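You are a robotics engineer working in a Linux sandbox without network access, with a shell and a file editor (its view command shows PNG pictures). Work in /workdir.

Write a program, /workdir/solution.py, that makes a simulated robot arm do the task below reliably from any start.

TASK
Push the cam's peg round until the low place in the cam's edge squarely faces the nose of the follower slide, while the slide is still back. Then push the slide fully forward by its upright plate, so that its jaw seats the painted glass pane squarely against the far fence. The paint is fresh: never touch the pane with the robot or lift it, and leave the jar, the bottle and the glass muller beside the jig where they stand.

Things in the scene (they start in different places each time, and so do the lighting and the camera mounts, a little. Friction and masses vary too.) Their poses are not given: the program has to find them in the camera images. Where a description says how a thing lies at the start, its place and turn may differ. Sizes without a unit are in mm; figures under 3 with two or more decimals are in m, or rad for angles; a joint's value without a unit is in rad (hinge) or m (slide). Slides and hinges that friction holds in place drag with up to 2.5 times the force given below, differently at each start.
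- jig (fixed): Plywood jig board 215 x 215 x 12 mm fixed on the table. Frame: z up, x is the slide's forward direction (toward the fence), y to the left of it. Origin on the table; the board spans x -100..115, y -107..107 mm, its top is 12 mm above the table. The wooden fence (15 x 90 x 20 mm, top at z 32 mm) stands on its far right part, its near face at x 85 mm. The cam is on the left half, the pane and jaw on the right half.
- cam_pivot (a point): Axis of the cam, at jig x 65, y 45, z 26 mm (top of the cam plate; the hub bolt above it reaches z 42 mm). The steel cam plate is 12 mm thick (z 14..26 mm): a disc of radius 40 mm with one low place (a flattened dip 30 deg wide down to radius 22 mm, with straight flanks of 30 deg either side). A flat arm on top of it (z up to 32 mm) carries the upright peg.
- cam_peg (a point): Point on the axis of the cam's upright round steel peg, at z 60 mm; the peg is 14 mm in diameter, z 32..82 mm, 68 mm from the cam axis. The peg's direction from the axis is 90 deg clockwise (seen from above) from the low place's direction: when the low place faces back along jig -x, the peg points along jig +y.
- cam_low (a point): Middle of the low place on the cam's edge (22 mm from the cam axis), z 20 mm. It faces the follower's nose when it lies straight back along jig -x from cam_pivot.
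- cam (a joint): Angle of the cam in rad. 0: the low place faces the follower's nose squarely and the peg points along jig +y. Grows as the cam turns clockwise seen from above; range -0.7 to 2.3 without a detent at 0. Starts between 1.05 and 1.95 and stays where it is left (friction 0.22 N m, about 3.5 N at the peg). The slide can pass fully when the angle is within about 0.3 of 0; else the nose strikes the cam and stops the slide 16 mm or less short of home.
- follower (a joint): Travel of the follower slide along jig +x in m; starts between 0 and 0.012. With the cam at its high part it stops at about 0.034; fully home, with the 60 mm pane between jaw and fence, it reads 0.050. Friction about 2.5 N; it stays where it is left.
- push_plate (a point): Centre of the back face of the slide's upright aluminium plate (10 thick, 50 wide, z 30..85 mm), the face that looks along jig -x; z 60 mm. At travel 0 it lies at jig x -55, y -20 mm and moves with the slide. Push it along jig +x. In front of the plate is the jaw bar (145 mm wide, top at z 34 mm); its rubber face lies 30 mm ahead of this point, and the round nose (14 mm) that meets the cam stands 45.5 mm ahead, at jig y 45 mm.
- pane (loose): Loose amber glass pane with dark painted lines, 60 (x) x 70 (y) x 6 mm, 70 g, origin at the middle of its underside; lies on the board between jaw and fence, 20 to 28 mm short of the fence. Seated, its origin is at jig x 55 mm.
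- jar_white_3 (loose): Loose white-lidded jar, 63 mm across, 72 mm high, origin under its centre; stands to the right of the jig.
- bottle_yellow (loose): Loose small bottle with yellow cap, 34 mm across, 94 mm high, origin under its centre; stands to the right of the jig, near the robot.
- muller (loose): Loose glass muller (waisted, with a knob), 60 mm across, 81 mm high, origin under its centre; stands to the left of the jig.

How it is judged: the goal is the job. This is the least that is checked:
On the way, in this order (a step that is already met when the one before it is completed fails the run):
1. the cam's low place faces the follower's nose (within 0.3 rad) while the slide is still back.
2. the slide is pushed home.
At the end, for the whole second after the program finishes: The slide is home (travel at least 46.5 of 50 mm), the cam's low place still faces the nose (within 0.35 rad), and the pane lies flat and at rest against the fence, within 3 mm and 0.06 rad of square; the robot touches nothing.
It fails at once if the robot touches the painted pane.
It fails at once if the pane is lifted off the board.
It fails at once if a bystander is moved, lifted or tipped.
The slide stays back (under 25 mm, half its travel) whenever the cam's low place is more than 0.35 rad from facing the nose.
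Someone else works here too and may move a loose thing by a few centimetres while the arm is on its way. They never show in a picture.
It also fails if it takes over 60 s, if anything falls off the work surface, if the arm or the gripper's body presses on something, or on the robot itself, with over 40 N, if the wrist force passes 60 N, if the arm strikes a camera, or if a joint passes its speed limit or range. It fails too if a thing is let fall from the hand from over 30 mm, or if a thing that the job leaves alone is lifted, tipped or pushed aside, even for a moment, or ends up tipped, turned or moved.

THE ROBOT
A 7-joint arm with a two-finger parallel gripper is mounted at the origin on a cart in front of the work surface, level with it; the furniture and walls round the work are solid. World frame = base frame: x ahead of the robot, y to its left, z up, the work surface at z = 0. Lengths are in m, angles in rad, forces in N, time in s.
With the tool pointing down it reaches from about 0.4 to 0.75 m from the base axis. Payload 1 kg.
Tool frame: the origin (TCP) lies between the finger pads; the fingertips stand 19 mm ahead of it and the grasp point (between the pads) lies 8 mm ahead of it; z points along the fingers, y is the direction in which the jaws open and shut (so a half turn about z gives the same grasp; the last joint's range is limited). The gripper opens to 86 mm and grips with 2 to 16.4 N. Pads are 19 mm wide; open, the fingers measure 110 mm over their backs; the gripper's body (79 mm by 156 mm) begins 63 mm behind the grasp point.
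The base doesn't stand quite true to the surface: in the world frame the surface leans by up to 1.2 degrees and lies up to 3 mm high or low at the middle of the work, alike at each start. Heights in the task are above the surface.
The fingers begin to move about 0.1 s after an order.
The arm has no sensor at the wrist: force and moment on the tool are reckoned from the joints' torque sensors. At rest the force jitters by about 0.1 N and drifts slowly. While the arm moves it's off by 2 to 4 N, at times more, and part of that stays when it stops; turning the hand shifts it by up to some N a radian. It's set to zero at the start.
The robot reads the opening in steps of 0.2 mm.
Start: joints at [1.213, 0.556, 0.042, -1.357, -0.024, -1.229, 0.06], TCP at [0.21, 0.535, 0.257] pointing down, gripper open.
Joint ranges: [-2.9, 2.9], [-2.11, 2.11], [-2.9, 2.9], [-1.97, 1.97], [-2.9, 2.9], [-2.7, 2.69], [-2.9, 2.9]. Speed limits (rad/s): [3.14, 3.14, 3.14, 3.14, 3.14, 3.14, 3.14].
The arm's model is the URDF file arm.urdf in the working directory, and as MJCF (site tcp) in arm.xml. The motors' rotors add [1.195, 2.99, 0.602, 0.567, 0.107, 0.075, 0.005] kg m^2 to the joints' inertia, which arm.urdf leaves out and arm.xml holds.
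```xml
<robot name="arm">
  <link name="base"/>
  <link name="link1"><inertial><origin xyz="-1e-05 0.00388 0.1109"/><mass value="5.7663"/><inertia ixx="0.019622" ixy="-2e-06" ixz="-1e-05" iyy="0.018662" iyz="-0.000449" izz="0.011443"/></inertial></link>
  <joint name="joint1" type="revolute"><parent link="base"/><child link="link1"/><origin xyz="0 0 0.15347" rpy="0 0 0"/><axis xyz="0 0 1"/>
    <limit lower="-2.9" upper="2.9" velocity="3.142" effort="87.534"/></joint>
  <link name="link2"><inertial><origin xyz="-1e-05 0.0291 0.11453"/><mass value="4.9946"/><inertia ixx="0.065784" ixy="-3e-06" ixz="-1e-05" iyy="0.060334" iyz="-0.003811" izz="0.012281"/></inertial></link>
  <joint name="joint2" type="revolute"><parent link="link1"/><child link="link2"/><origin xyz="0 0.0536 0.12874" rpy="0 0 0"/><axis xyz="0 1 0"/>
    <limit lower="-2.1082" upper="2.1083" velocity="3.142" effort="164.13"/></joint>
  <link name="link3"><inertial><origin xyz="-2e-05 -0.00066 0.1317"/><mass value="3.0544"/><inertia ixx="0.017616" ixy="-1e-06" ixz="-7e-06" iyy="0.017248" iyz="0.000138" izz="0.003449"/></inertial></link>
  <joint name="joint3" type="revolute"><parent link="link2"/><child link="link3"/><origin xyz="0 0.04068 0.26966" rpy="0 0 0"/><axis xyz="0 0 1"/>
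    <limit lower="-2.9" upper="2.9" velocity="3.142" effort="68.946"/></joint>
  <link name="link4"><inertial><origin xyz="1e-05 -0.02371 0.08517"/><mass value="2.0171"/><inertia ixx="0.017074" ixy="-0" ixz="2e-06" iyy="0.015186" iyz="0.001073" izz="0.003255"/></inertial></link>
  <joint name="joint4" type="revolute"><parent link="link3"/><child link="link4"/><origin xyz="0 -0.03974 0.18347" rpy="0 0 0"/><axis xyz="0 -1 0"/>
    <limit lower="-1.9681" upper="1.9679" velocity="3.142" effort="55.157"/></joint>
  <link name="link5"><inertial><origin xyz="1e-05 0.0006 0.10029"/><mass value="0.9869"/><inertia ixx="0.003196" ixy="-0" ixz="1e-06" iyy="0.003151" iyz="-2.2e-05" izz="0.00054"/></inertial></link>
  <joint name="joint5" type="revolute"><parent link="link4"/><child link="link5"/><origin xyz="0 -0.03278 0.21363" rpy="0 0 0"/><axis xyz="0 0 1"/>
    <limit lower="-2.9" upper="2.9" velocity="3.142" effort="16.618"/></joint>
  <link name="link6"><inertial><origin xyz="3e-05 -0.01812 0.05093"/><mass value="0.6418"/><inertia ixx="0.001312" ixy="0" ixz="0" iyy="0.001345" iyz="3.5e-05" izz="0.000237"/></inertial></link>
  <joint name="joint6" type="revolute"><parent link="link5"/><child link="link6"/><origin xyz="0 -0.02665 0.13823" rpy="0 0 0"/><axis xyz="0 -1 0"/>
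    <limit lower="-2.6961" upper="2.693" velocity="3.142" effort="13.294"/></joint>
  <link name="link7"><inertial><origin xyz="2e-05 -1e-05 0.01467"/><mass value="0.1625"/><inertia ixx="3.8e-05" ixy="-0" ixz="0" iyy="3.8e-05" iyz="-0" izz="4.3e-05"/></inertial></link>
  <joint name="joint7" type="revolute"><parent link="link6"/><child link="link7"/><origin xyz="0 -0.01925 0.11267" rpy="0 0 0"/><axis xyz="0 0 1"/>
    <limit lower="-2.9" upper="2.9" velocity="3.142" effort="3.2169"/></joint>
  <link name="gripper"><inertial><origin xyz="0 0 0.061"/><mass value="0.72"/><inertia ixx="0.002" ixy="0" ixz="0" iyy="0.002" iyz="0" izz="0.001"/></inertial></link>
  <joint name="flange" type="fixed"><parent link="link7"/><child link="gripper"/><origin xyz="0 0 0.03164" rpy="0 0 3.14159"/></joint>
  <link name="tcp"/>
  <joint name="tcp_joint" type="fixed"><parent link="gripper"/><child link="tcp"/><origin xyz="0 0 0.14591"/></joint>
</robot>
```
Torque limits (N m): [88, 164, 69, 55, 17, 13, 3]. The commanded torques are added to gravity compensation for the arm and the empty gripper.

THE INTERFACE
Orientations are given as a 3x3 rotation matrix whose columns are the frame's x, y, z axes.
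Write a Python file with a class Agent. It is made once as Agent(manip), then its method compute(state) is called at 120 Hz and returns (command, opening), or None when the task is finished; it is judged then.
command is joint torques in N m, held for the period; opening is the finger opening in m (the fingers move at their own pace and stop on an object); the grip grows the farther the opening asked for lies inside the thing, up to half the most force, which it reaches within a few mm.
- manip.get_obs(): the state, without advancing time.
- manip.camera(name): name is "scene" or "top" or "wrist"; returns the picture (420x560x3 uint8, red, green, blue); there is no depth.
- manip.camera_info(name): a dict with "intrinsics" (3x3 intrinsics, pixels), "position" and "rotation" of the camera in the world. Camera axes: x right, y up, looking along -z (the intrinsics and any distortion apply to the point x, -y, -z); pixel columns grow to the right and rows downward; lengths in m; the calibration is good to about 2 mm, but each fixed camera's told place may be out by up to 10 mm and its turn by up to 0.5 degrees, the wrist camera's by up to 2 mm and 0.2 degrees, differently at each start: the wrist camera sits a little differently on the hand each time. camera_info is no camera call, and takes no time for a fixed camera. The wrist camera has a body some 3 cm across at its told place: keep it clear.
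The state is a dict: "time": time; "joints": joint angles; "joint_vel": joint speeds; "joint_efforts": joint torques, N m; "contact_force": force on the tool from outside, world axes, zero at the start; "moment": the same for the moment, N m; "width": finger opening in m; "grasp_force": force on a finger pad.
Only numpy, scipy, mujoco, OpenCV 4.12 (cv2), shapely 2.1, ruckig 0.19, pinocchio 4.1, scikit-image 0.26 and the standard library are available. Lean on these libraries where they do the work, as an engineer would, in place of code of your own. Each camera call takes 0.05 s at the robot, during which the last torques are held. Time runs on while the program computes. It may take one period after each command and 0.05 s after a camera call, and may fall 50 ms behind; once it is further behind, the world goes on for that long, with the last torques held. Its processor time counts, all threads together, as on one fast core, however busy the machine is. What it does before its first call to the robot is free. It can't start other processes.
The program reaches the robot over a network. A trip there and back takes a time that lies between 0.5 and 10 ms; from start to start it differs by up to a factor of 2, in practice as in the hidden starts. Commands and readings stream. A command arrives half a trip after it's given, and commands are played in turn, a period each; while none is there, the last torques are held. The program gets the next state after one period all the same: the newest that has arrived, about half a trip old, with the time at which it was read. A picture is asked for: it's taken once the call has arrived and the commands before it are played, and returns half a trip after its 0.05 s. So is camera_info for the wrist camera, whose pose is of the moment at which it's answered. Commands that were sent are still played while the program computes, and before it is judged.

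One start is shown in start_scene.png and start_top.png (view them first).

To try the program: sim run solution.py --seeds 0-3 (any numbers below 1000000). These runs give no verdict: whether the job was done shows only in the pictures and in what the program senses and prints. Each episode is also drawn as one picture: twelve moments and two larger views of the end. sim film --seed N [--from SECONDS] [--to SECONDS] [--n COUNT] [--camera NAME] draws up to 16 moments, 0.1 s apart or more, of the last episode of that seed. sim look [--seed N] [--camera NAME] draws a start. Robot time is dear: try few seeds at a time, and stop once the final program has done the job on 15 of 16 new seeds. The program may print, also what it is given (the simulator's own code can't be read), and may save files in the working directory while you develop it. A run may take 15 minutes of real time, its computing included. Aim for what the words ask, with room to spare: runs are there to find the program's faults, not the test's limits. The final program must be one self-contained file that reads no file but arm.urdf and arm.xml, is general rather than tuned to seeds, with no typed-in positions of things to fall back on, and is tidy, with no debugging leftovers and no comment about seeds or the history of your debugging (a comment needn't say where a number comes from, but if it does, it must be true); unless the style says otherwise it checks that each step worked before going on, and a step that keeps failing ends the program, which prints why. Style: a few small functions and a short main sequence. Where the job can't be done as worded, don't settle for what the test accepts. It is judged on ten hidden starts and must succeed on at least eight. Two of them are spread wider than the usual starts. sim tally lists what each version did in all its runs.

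View /workdir/start_scene.png

View /workdir/start_top.png

```bash
cd /workdir; ls -la; cat arm.xml; sim --help; nproc
```

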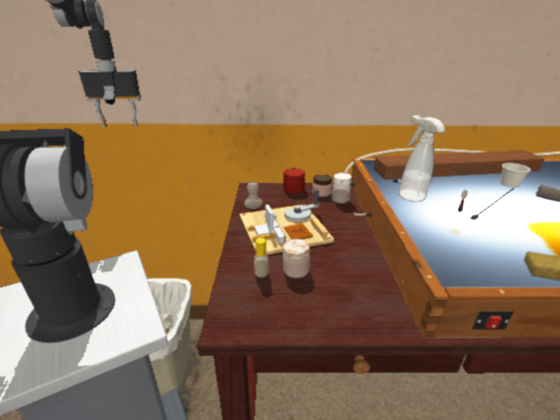

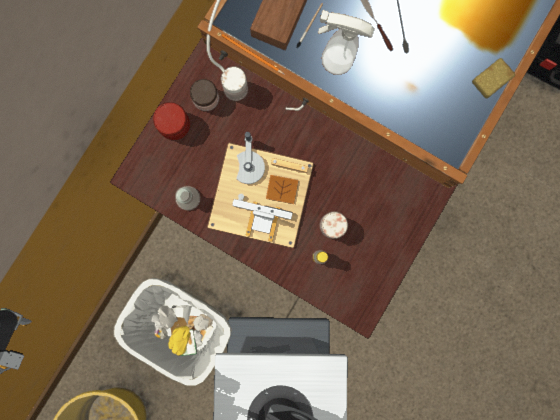

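```text
total 696
drwxr-xr-x  3 agent agent   4096 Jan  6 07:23 .
drwxr-xr-x 23 root  root    4096 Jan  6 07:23 ..
-rw-r--r--  1 agent agent   3485 Jan  1  1970 arm.urdf
-rw-r--r--  1 agent agent   2420 Jan  1  1970 arm.xml
drwxr-xr-x  2 agent agent   4096 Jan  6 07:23 pics
-rw-r--r--  1 agent agent 316098 Jan  1  1970 start_scene.png
-rw-r--r--  1 agent agent 369031 Jan  1  1970 start_top.png
<mujoco model="arm">
  <compiler angle="radian" eulerseq="XYZ"/>
  <worldbody>
    <body name="link1" pos="0 0 0.15347" euler="0 0 0">
      <joint name="joint1" axis="0 0 1" range="-2.9 2.9" armature="1.2"/>
      <inertial pos="-1e-05 0.00388 0.1109" mass="5.7663" fullinertia="0.019622 0.018662 0.011443 -2e-06 -1e-05 -0.000449"/>
      <body name="link2" pos="0 0.0536 0.12874" euler="0 0 0">
        <joint name="joint2" axis="0 1 0" range="-2.1082 2.1083" armature="2.99"/>
        <inertial pos="-1e-05 0.0291 0.11453" mass="4.9946" fullinertia="0.065784 0.060334 0.012281 -3e-06 -1e-05 -0.003811"/>
        <body name="link3" pos="0 0.04068 0.26966" euler="0 0 0">
          <joint name="joint3" axis="0 0 1" range="-2.9 2.9" armature="0.602"/>
          <inertial pos="-2e-05 -0.00066 0.1317" mass="3.0544" fullinertia="0.017616 0.017248 0.003449 -1e-06 -7e-06 0.000138"/>
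          <body name="link4" pos="0 -0.03974 0.18347" euler="0 0 0">
            <joint name="joint4" axis="0 -1 0" range="-1.9681 1.9679" armature="0.567"/>
            <inertial pos="1e-05 -0.02371 0.08517" mass="2.0171" fullinertia="0.017074 0.015186 0.003255 -0 2e-06 0.001073"/>
            <body name="link5" pos="0 -0.03278 0.21363" euler="0 0 0">
              <joint name="joint5" axis="0 0 1" range="-2.9 2.9" armature="0.107"/>
              <inertial pos="1e-05 0.0006 0.10029" mass="0.9869" fullinertia="0.003196 0.003151 0.00054 -0 1e-06 -2.2e-05"/>
              <body name="link6" pos="0 -0.02665 0.13823" euler="0 0 0">
                <joint name="joint6" axis="0 -1 0" range="-2.6961 2.693" armature="0.075"/>
                <inertial pos="3e-05 -0.01812 0.05093" mass="0.6418" fullinertia="0.001312 0.001345 0.000237 0 0 3.5e-05"/>
                <body name="link7" pos="0 -0.01925 0.11267" euler="0 0 0">
                  <joint name="joint7" axis="0 0 1" range="-2.9 2.9" armature="0.00458"/>
                  <inertial pos="2e-05 -1e-05 0.01467" mass="0.1625" fullinertia="3.8e-05 3.8e-05 4.3e-05 -0 0 -0"/>
                  <body name="gripper" pos="0 0 0.03164" euler="0 0 3.14159">
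                    <inertial pos="0 0 0.061" mass="0.72" diaginertia="0.002 0.002 0.001"/>
                    <site name="tcp" pos="0 0 0.14591"/>
                  </body>
                </body>
              </body>
            </body>
          </body>
        </body>
      </body>
    </body>
  </worldbody>
</mujoco>usage: sim [-h] {run,look,film,tally} ...

positional arguments:
  {run,look,film,tally}

options:
  -h, --help            show this help message and exit
4
```

```bash
cd /workdir; sim run --help; sim look --help; sim film --help; for s in 0 1 2 3 4 5; do sim look --seed $s --camera top; done; sim look --seed 0 --camera wrist; ls pics
```

```text
usage: sim run [-h] [--seeds SEEDS] [--film] program

positional arguments:
  program

options:
  -h, --help     show this help message and exit
  --seeds SEEDS
  --film
usage: sim look [-h] [--seed SEED] [--camera CAMERA]

options:
  -h, --help       show this help message and exit
  --seed SEED
  --camera CAMERA
usage: sim film [-h] [--seed SEED] [--from START] [--to STOP] [--n N]
                [--camera CAMERA]

options:
  -h, --help       show this help message and exit
  --seed SEED
  --from START
  --to STOP
  --n N
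  --camera CAMERA
picture: /workdir/pics/look_1.png
picture: /workdir/pics/look_2.png
picture: /workdir/pics/look_3.png
picture: /workdir/pics/look_4.png
picture: /workdir/pics/look_5.png
picture: /workdir/pics/look_6.png
picture: /workdir/pics/look_7.png
look_1.png
look_2.png
look_3.png
look_4.png
look_5.png
look_6.png
look_7.png
```

```bash
cd /workdir; python3 -c "
import cv2,numpy as np
I=[cv2.imread(f'pics/look_{i}.png') for i in range(1,8)]
print([i.shape for i in I])
cv2.imwrite('m.png',np.vstack([np.hstack(I[:3]),np.hstack(I[3:6])]))"
```

View /workdir/m.png

View /workdir/pics/look_7.png

```text
[(420, 560, 3), (420, 560, 3), (420, 560, 3), (420, 560, 3), (420, 560, 3), (420, 560, 3), (420, 560, 3)]
```

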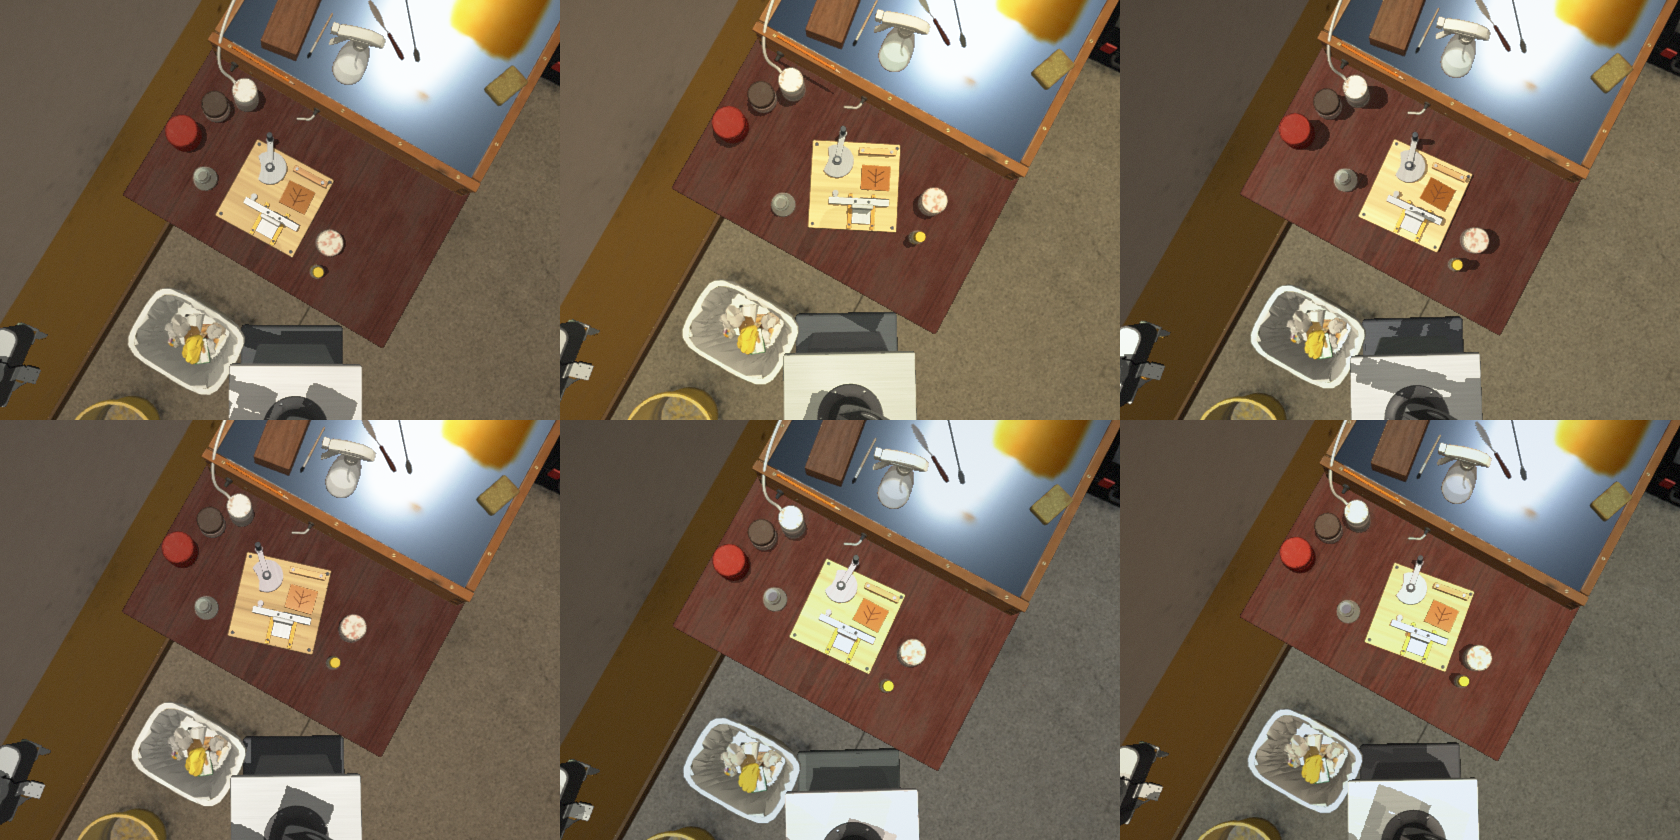

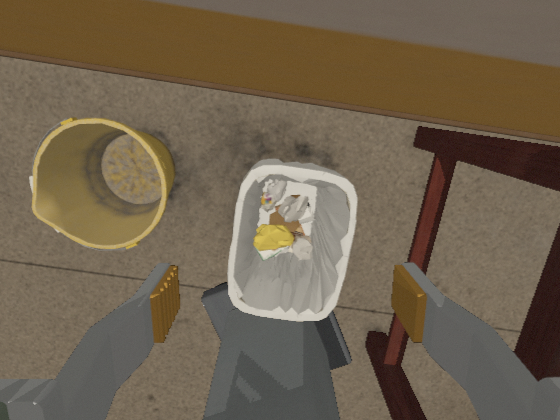

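```bash
cd /workdir; mkdir -p dev; cat > dev/p0.py <<'E'
import numpy as np, pickle
np.set_printoptions(precision=4,suppress=True)
class Agent:
    def __init__(s,m):
        s.m=m
    def compute(s,st):
        print(st)
        d={'st':st}
        for c in ['top','scene','wrist']:
            i=s.m.camera_info(c); print(c,i); d[c]=(s.m.camera(c),i)
        print(s.m.get_obs())
        pickle.dump(d,open('dev/p0.pkl','wb'))
        return None
E
sim run dev/p0.py --seeds 0
```

```text
seed 0: ran (1.47 s)
  peaks (forces smoothed over 0.04 s; joint_speed as a share of its limit): {'wrist_N': 0.93, 'joint_speed': 0.02}
  printed:
    {'time': 0.0, 'joints': array([ 1.2126,  0.566 ,  0.0436, -1.3664, -0.0215, -1.2293,  0.0603]), 'joint_vel': array([-0.0022, -0.0009, -0.0018, -0.0001,  0.001 ,  0.0033,  0.0003]), 'joint_efforts': array([  0.0534, -29.1844,  -1.6748,   9.5338,  -0.6202,  -0.0244,
             0.0118]), 'contact_force': array([0., 0., 0.]), 'moment': array([-0.004 , -0.0026, -0.006 ]), 'grasp_force': 0.0, 'width': 0.085562}
    top {'intrinsics': array([[560.5273,   0.    , 284.3869],
           [  0.    , 560.5273, 210.4318],
           [  0.    ,   0.    ,   1.    ]]), 'position': array([0.4131, 0.0487, 1.3786]), 'rotation': array([[-0.0002,  0.9965, -0.0838],
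           [-0.9999,  0.001 ,  0.0143],
           [ 0.0143,  0.0838,  0.9964]])}
    scene {'intrinsics': array([[326.4932,   0.    , 281.7608],
           [  0.    , 326.4932, 212.3528],
           [  0.    ,   0.    ,   1.    ]]), 'position': array([ 0.1313, -0.6356,  0.4785]), 'rotation': array([[ 0.8597,  0.2666, -0.4356],
           [-0.5102,  0.4083, -0.757 ],
           [-0.024 ,  0.873 ,  0.4871]])}
    wrist {'intrinsics': array([[389.9024,   0.    , 274.7805],
           [  0.    , 389.9024, 211.3819],
           [  0.    ,   0.    ,   1.    ]]), 'position': array([0.2294, 0.5963, 0.3727]), 'rotation': array([[ 0.9306,  0.3513,  0.1028],
           [-0.366 ,  0.895 ,  0.2551],
           [-0.0024, -0.275 ,  0.9614]])}
    {'time': 0.1667, 'joints': array([ 1.2125,  0.566 ,  0.0436, -1.3664, -0.0215, -1.2293,  0.0603]), 'joint_vel': array([ 0.0009, -0.0002,  0.0005, -0.0001,  0.0011,  0.0001, -0.0014]), 'joint_efforts': array([ -0.0707, -29.572 ,  -1.7777,   9.6634,  -0.6849,   0.1183,
             0.0327]), 'contact_force': array([-0.3094, -0.4108, -0.3268]), 'moment': array([-0.0896,  0.0405,  0.0238]), 'grasp_force': 0.0, 'width': 0.085562}
1 run
```

```bash
cd /workdir; cat > dev/a.py <<'E'
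import numpy as np, pickle, mujoco, cv2
np.set_printoptions(precision=4,suppress=True)
d=pickle.load(open('dev/p0.pkl','rb'))
m=mujoco.MjModel.from_xml_path('arm.xml');D=mujoco.MjData(m)
D.qpos[:]=d['st']['joints'];mujoco.mj_forward(m,D)
p=D.site_xpos[0];R=D.site_xmat[0].reshape(3,3);print(p,R)
i=d['wrist'][1];print(R.T@(i['position']-p),R.T@i['rotation'])
print(D.xpos)
i=d['top'][1]
def bp(u,v,z):
    r=i['rotation']@(np.linalg.solve(i['intrinsics'],[u,v,1])*[1,-1,-1]);return i['position']+r*(z-i['position'][2])/r[2]
for uv in [(258,140),(333,180),(293,256),(216,215),(123,194),(384,347),(210,42),(478,190),(205,178),(330,243),(318,272),(181,131),(215,105),(245,92),(305,117)]: print(uv,bp(*uv,0.012))
print('wall',bp(172,225,-.75),bp(57,418,-.75))
cv2.imwrite('m.png',cv2.resize(d['top'][0][100:300,160:380,::-1],None,fx=5,fy=5,interpolation=cv2.INTER_CUBIC))
E
python3 dev/a.py
```

View /workdir/m.png

```text
[0.2079 0.5317 0.2484] [[ 0.3653  0.9309 -0.0092]
 [ 0.9307 -0.3654 -0.0176]
 [-0.0197 -0.0021 -0.9998]]
[ 0.0656 -0.0039 -0.1257] [[-0.0007  0.9667  0.2559]
 [ 1.      0.0006  0.0005]
 [ 0.0003  0.2559 -0.9667]]
[[ 0.      0.      0.    ]
 [ 0.      0.      0.1535]
 [-0.0502  0.0188  0.2822]
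 [-0.0376  0.1685  0.5098]
 [ 0.0346  0.2481  0.6637]
 [ 0.1271  0.4279  0.5875]
 [ 0.1922  0.5427  0.5386]
 [ 0.2095  0.5348  0.4259]
 [ 0.2092  0.5343  0.3942]]
(258, 140) [0.7027 0.0943 0.012 ]
(333, 180) [ 0.6034 -0.0906  0.012 ]
(293, 256) [0.4169 0.0082 0.012 ]
(216, 215) [0.5167 0.196  0.012 ]
(123, 194) [0.5679 0.4234 0.012 ]
(384, 347) [ 0.1989 -0.2103  0.012 ]
(210, 42) [0.9514 0.2154 0.012 ]
(478, 190) [ 0.5791 -0.4486  0.012 ]
(205, 178) [0.6077 0.2239 0.012 ]
(330, 243) [ 0.4485 -0.0821  0.012 ]
(318, 272) [ 0.3782 -0.0525  0.012 ]
(181, 131) [0.7247 0.2844 0.012 ]
(215, 105) [0.7905 0.2013 0.012 ]
(245, 92) [0.8237 0.1271 0.012 ]
(305, 117) [ 0.7609 -0.0221  0.012 ]
wall [ 0.5363  0.4444 -0.75  ] [-0.1743  0.8541 -0.75  ]
```

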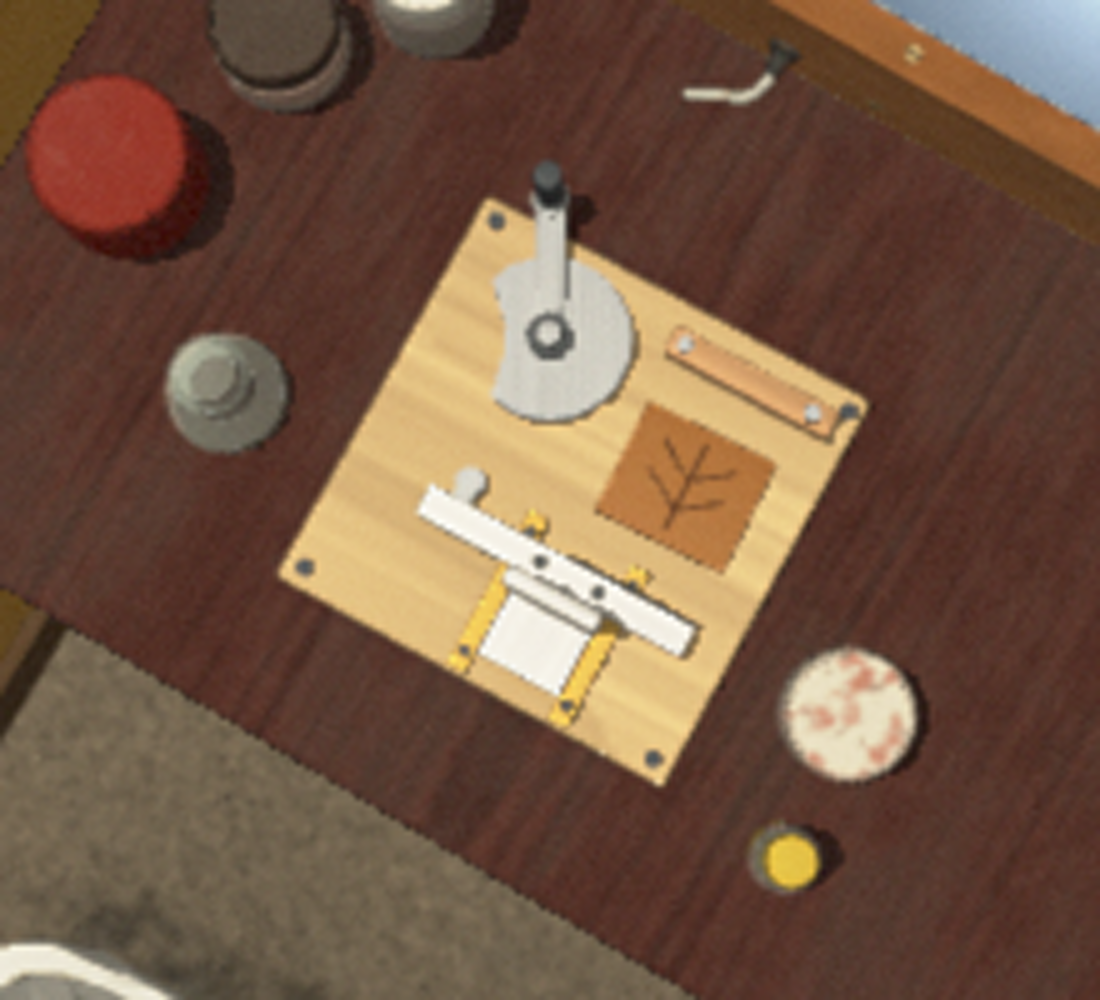

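```bash
cd /workdir; for s in 6 7 8 9 10 11 12 13 14 15 16 17; do sim look --seed $s --camera top >/dev/null; done; python3 -c "
import cv2,numpy as np
I=[cv2.imread(f'pics/look_{i}.png')[70:310,140:400] for i in range(8,20)]
cv2.imwrite('m.png',cv2.resize(np.vstack([np.hstack(I[i:i+4]) for i in (0,4,8)]),None,fx=1.6,fy=1.6,interpolation=cv2.INTER_CUBIC))"
```

View /workdir/m.png

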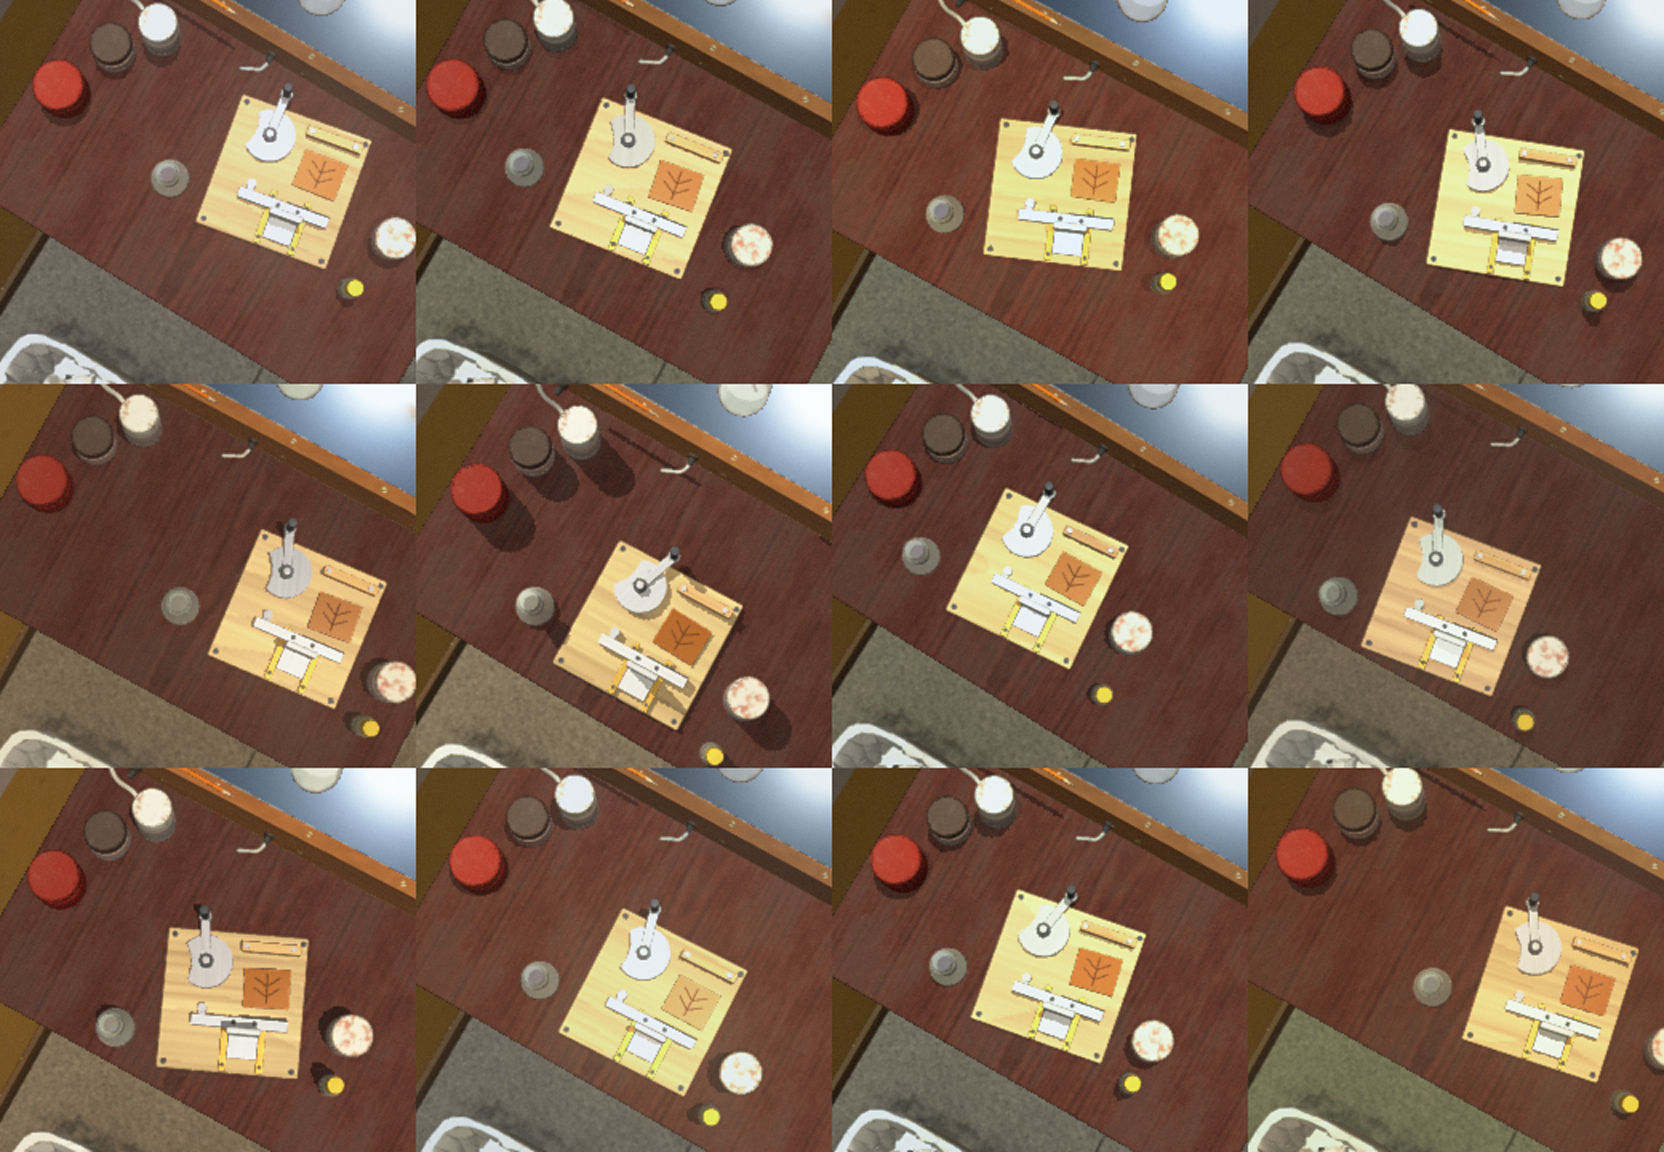

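```bash
cd /workdir; cat > dev/base.py <<'E'
import cv2
import mujoco
import numpy as np
from scipy.interpolate import CubicSpline
from scipy.optimize import least_squares
from scipy.spatial.transform import Rotation

cv2.setNumThreads(1)
DT = 1 / 120
OPEN, SHUT = 0.086, 0.0

def turn(yaw):
    return Rotation.from_euler("z", yaw).as_matrix()

class Arm:
    BANDWIDTH = 20.0
    def __init__(self):
        self.model = mujoco.MjModel.from_xml_path("arm.xml")
        self.data = mujoco.MjData(self.model)
        self.limits = self.model.jnt_range.T * 0.975
        self.state = self.target = None
        self.opening = OPEN
        self.integral = np.zeros(7)
        self.log = []
    def pose(self, q):
        self.data.qpos[:] = q
        mujoco.mj_kinematics(self.model, self.data)
        return self.data.site_xpos[0].copy(), self.data.site_xmat[0].reshape(3, 3).copy()
    def solve(self, point, yaw, seed):
        down = turn(yaw) @ np.diag([1.0, -1.0, -1.0])
        def error(q):
            p, rot = self.pose(q)
            tilt = cv2.Rodrigues(rot @ down.T)[0].ravel()
            return np.r_[p - point, 0.02 * tilt, 0.002 * q[2]]
        fit = least_squares(error, np.clip(seed, *self.limits), bounds=self.limits, max_nfev=25, method='dogbox')
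        return fit.x
    def command(self, speed=0.0, accel=0.0):
        q, dq = self.state["joints"], self.state["joint_vel"]
        self.data.qpos[:] = q
        mujoco.mj_forward(self.model, self.data)
        mass = np.zeros((7, 7))
        mujoco.mj_fullM(self.model, mass, self.data.qM)
        w = self.BANDWIDTH
        e = self.target - q
        gain = mass + np.diag([0,0,0,0,0,0,0.002])
        self.integral += 4.0 * DT * w * w * (gain @ e)
        self.integral = np.clip(self.integral, -np.array([15,15,10,10,5,5,1]), [15,15,10,10,5,5,1])
        tau = mass @ (accel + np.zeros(7)) + gain @ (w * w * e + 1.6 * w * (speed - dq)) + self.integral
        self.log.append(np.r_[self.state['time'], self.target, q, tau, self.state['contact_force'], self.pose(self.target)[0], self.pose(q)[0]])
        lim = 0.8*np.array([88,164,69,55,17,13,3])
        return np.clip(tau,-lim,lim), self.opening
    def wait(self, seconds):
        for _ in range(round(seconds / DT)):
            yield self.command()
    def follow(self, poses, seconds):
        knots = [self.target]
        for point, yaw in poses:
            knots.append(self.solve(point, yaw, knots[-1]))
            yield self.command()
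        path = CubicSpline(np.linspace(0, 1, len(knots)), knots)
        for u in np.linspace(0, 1, round(seconds / DT)):
            s = u**3 * (10 - 15 * u + 6 * u * u)
            ds = 30 * (u * (1 - u))**2 / seconds
            dds = 60 * u * (1 - u) * (1 - 2 * u) / seconds**2
            self.target = path(s)
            yield self.command(path(s, 1) * ds, path(s, 1) * dds + path(s, 2) * ds * ds)

def backproject(info, uv, z):
    uv=np.atleast_2d(uv)
    r=(np.c_[uv,np.ones(len(uv))]@np.linalg.inv(info['intrinsics']).T*[1,-1,-1])@info['rotation'].T
    return info['position']+r*((z-info['position'][2])/r[:,2:])

def coarse(img, info):
    g=cv2.GaussianBlur(img[...,1],(3,3),0)
    best=None
    for t in (90,110,130,150):
        m=cv2.morphologyEx((g>t).astype(np.uint8),cv2.MORPH_OPEN,np.ones((3,3)))
        for c in cv2.findContours(m,cv2.RETR_EXTERNAL,cv2.CHAIN_APPROX_SIMPLE)[0]:
            if cv2.contourArea(c)<3000: continue
            f=cv2.drawContours(np.zeros_like(m),[c],0,1,-1)
            f=cv2.morphologyEx(f,cv2.MORPH_OPEN,np.ones((11,11)))
            P=backproject(info,np.argwhere(f)[:,::-1],0.012)[:,:2]
            (x,y),(a,b),ang=cv2.minAreaRect(P.astype(np.float32))
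            e=abs(a-.215)+abs(b-.215)
            if best is None or e<best[0]: best=(e,x,y,(np.radians(ang)+0.3+np.pi/4)%(np.pi/2)-np.pi/4-0.3)
    return best
E
cat dev/base.py > dev/p1.py; cat >> dev/p1.py <<'E'
import pickle,time
class Agent:
    def __init__(s,m):
        s.m=m; s.arm=Arm(); s.g=s.main()
    def compute(s,st):
        s.arm.state=st
        if s.arm.target is None: s.arm.target=st['joints'].copy()
        return next(s.g,None)
    def snap(s,c):
        return s.m.camera(c),s.m.camera_info(c),s.arm.state
    def main(s):
        a=s.arm; d={}
        d['top']=s.snap('top'); d['scene']=s.snap('scene')
        e,x,y,yaw=coarse(*d['top'][:2]); print(e,x,y,yaw)
        o=np.array([x,y,0])-turn(yaw)@[.0075,0,0]
        d['jig']=(o,yaw)
        yield from a.follow([(o+turn(yaw)@[0.005,0,0.29],yaw)],2.5)
        yield from a.wait(.5)
        d['w0']=s.snap('wrist')
        yield from a.follow([(o+turn(yaw)@[0.02,0.0,0.23],yaw)],1.)
        yield from a.wait(.5)
        d['w1']=s.snap('wrist')
        a.opening=0
        yield from a.follow([(o+turn(yaw)@[-0.05,0.0,0.15],yaw)],1.)
        yield from a.wait(.7)
        d['w2']=s.snap('wrist'); d['s2']=s.snap('scene')
        d['log']=np.array(a.log)
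        pickle.dump(d,open(f'dev/p1_{int(x*1000)}.pkl','wb'))
E
sim run dev/p1.py --seeds 9-11; ls dev
```

```text
seed 9: stopped at 0.11 s: the program stopped with an error, or used up its computing time (0.11 s)
  peaks (forces smoothed over 0.04 s; joint_speed as a share of its limit): {'wrist_N': 0.48, 'joint_speed': 0.01}
  printed:
    Traceback (most recent call last):
      File "/workdir/dev/p1.py", line 94, in compute
        return next(s.g,None)
      File "/workdir/dev/p1.py", line 103, in main
        yield from a.follow([(o+turn(yaw)@[0.005,0,0.29],yaw)],2.5)
      File "/workdir/dev/p1.py", line 59, in follow
        yield self.command()
              ~~~~~~~~~~~~^^
      File "/workdir/dev/p1.py", line 42, in command
        mujoco.mj_fullM(self.model, mass, self.data.qM)
        ~~~~~~~~~~~~~~~^^^^^^^^^^^^^^^^^^^^^^^^^^^^^^^^
    TypeError: mj_fullM(): incompatible function arguments. The following argument types are supported:
        1. (m: mujoco._structs.MjModel, d: mujoco._structs.MjData, dst: typing.Annotated[numpy.typing.NDArray[numpy.float64], "[m, n]", "flags.writeable", "flags.c_contiguous"]) -> None
    
    Invoked with: <mujoco._structs.MjModel object at 0x7fa6bc562e30>, array([[0., 0., 0., 0., 0., 0., 0.],
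           [0., 0., 0., 0., 0., 0., 0.],
           [0., 0., 0., 0., 0., 0., 0.],
           [0., 0., 0., 0., 0., 0., 0.],
           [0., 0., 0., 0., 0., 0., 0.],
           [0., 0., 0., 0., 0., 0., 0.],
           [0., 0., 0., 0., 0., 0., 0.]]), array([ 2.49301648e+00,  5.00053665e+00, -1.72572847e-01,  1.03155509e+00,
            1.51933949e-01,  6.04737365e-01,  9.70987030e-01,  7.37500303e-04,
           -4.24741841e-01, -3.29449925e-03,  1.44568276e-01, -2.89241735e-02,
            8.47730133e-02,  3.30022976e-02,  1.07100698e-01,  1.13032339e-01,
           -3.09122282e-03,  6.15319833e-02,  2.16614381e-02,  1.57988966e-02,
            6.84114668e-03,  5.62300008e-03, -1.81611996e-07,  3.49711846e-04,
            2.07580217e-05, -8.89960307e-04,  2.28628866e-06, -1.04092846e-03])
    0.001780092716217041 0.5515005588531494 -0.006082065403461456 -0.15350833365769317
seed 10: stopped at 0.11 s: the program stopped with an error, or used up its computing time (0.11 s)
  peaks (forces smoothed over 0.04 s; joint_speed as a share of its limit): {'wrist_N': 0.48, 'joint_speed': 0.01}
  printed:
    Traceback (most recent call last):
      File "/workdir/dev/p1.py", line 94, in compute
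        return next(s.g,None)
      File "/workdir/dev/p1.py", line 103, in main
        yield from a.follow([(o+turn(yaw)@[0.005,0,0.29],yaw)],2.5)
      File "/workdir/dev/p1.py", line 59, in follow
        yield self.command()
              ~~~~~~~~~~~~^^
      File "/workdir/dev/p1.py", line 42, in command
        mujoco.mj_fullM(self.model, mass, self.data.qM)
        ~~~~~~~~~~~~~~~^^^^^^^^^^^^^^^^^^^^^^^^^^^^^^^^
    TypeError: mj_fullM(): incompatible function arguments. The following argument types are supported:
        1. (m: mujoco._structs.MjModel, d: mujoco._structs.MjData, dst: typing.Annotated[numpy.typing.NDArray[numpy.float64], "[m, n]", "flags.writeable", "flags.c_contiguous"]) -> None
    
    Invoked with: <mujoco._structs.MjModel object at 0x7fc811b38a70>, array([[0., 0., 0., 0., 0., 0., 0.],
           [0., 0., 0., 0., 0., 0., 0.],
           [0., 0., 0., 0., 0., 0., 0.],
           [0., 0., 0., 0., 0., 0., 0.],
           [0., 0., 0., 0., 0., 0., 0.],
           [0., 0., 0., 0., 0., 0., 0.],
           [0., 0., 0., 0., 0., 0., 0.]]), array([ 2.49302368e+00,  5.00053017e+00, -1.72570754e-01,  1.03155408e+00,
            1.51935717e-01,  6.04736287e-01,  9.70986472e-01,  7.37956814e-04,
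           -4.24738344e-01, -3.29366424e-03,  1.44568393e-01, -2.89236376e-02,
            8.47730718e-02,  3.30018460e-02,  1.07100656e-01,  1.13032339e-01,
           -3.09117880e-03,  6.15317090e-02,  2.16611627e-02,  1.57996923e-02,
            6.84063561e-03,  5.62300008e-03, -1.81613531e-07,  3.49706874e-04,
            2.07518529e-05, -8.89965339e-04,  2.28921619e-06, -1.04092810e-03])
    0.0037915408611297607 0.49237769842147827 -0.10623215138912201 -0.43427741790147695
seed 11: stopped at 0.11 s: the program stopped with an error, or used up its computing time (0.11 s)
  peaks (forces smoothed over 0.04 s; joint_speed as a share of its limit): {'wrist_N': 0.48, 'joint_speed': 0.01}
  printed:
    Traceback (most recent call last):
      File "/workdir/dev/p1.py", line 94, in compute
        return next(s.g,None)
      File "/workdir/dev/p1.py", line 103, in main
        yield from a.follow([(o+turn(yaw)@[0.005,0,0.29],yaw)],2.5)
      File "/workdir/dev/p1.py", line 59, in follow
        yield self.command()
              ~~~~~~~~~~~~^^
      File "/workdir/dev/p1.py", line 42, in command
        mujoco.mj_fullM(self.model, mass, self.data.qM)
        ~~~~~~~~~~~~~~~^^^^^^^^^^^^^^^^^^^^^^^^^^^^^^^^
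    TypeError: mj_fullM(): incompatible function arguments. The following argument types are supported:
        1. (m: mujoco._structs.MjModel, d: mujoco._structs.MjData, dst: typing.Annotated[numpy.typing.NDArray[numpy.float64], "[m, n]", "flags.writeable", "flags.c_contiguous"]) -> None
    
    Invoked with: <mujoco._structs.MjModel object at 0x7fe22d1eac30>, array([[0., 0., 0., 0., 0., 0., 0.],
           [0., 0., 0., 0., 0., 0., 0.],
           [0., 0., 0., 0., 0., 0., 0.],
           [0., 0., 0., 0., 0., 0., 0.],
           [0., 0., 0., 0., 0., 0., 0.],
           [0., 0., 0., 0., 0., 0., 0.],
           [0., 0., 0., 0., 0., 0., 0.]]), array([ 2.49301009e+00,  5.00051998e+00, -1.72570219e-01,  1.03155510e+00,
            1.51937122e-01,  6.04733678e-01,  9.70987467e-01,  7.39068924e-04,
           -4.24733761e-01, -3.29239589e-03,  1.44568221e-01, -2.89236965e-02,
            8.47727836e-02,  3.30018788e-02,  1.07099737e-01,  1.13032339e-01,
           -3.09124351e-03,  6.15322063e-02,  2.16612154e-02,  1.57994353e-02,
            6.84058723e-03,  5.62300008e-03, -1.81612497e-07,  3.49714183e-04,
            2.07517131e-05, -8.89967282e-04,  2.28663822e-06, -1.04092813e-03])
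    0.003206499218940728 0.48753538727760315 0.01703473925590515 -0.48579653550516894
3 run
a.py
base.py
p0.pkl
p0.py
p1.py
```

```bash
cd /workdir; sed -i 's/mj_fullM(self.model, mass, self.data.qM)/mj_fullM(self.model, self.data, mass)/' dev/base.py dev/p1.py; sim run dev/p1.py --seeds 10 && sim run dev/p1.py --seeds 11; ls dev
```

```text
seed 10: ran (7.86 s)
  peaks (forces smoothed over 0.04 s; joint_speed as a share of its limit): {'wrist_N': 0.85, 'joint_speed': 0.33}
  printed:
    0.0037915408611297607 0.49237769842147827 -0.10623215138912201 -0.43427741790147695
seed 10 drawn, picture: /workdir/pics/film_5_10.png
1 run
seed 11: ran (7.86 s)
  peaks (forces smoothed over 0.04 s; joint_speed as a share of its limit): {'wrist_N': 1.02, 'joint_speed': 0.27}
  printed:
    0.003206499218940728 0.48753538727760315 0.01703473925590515 -0.48579653550516894
seed 11 drawn, picture: /workdir/pics/film_6_11.png
1 run
a.py
base.py
p0.pkl
p0.py
p1.py
p1_487.pkl
p1_492.pkl
```

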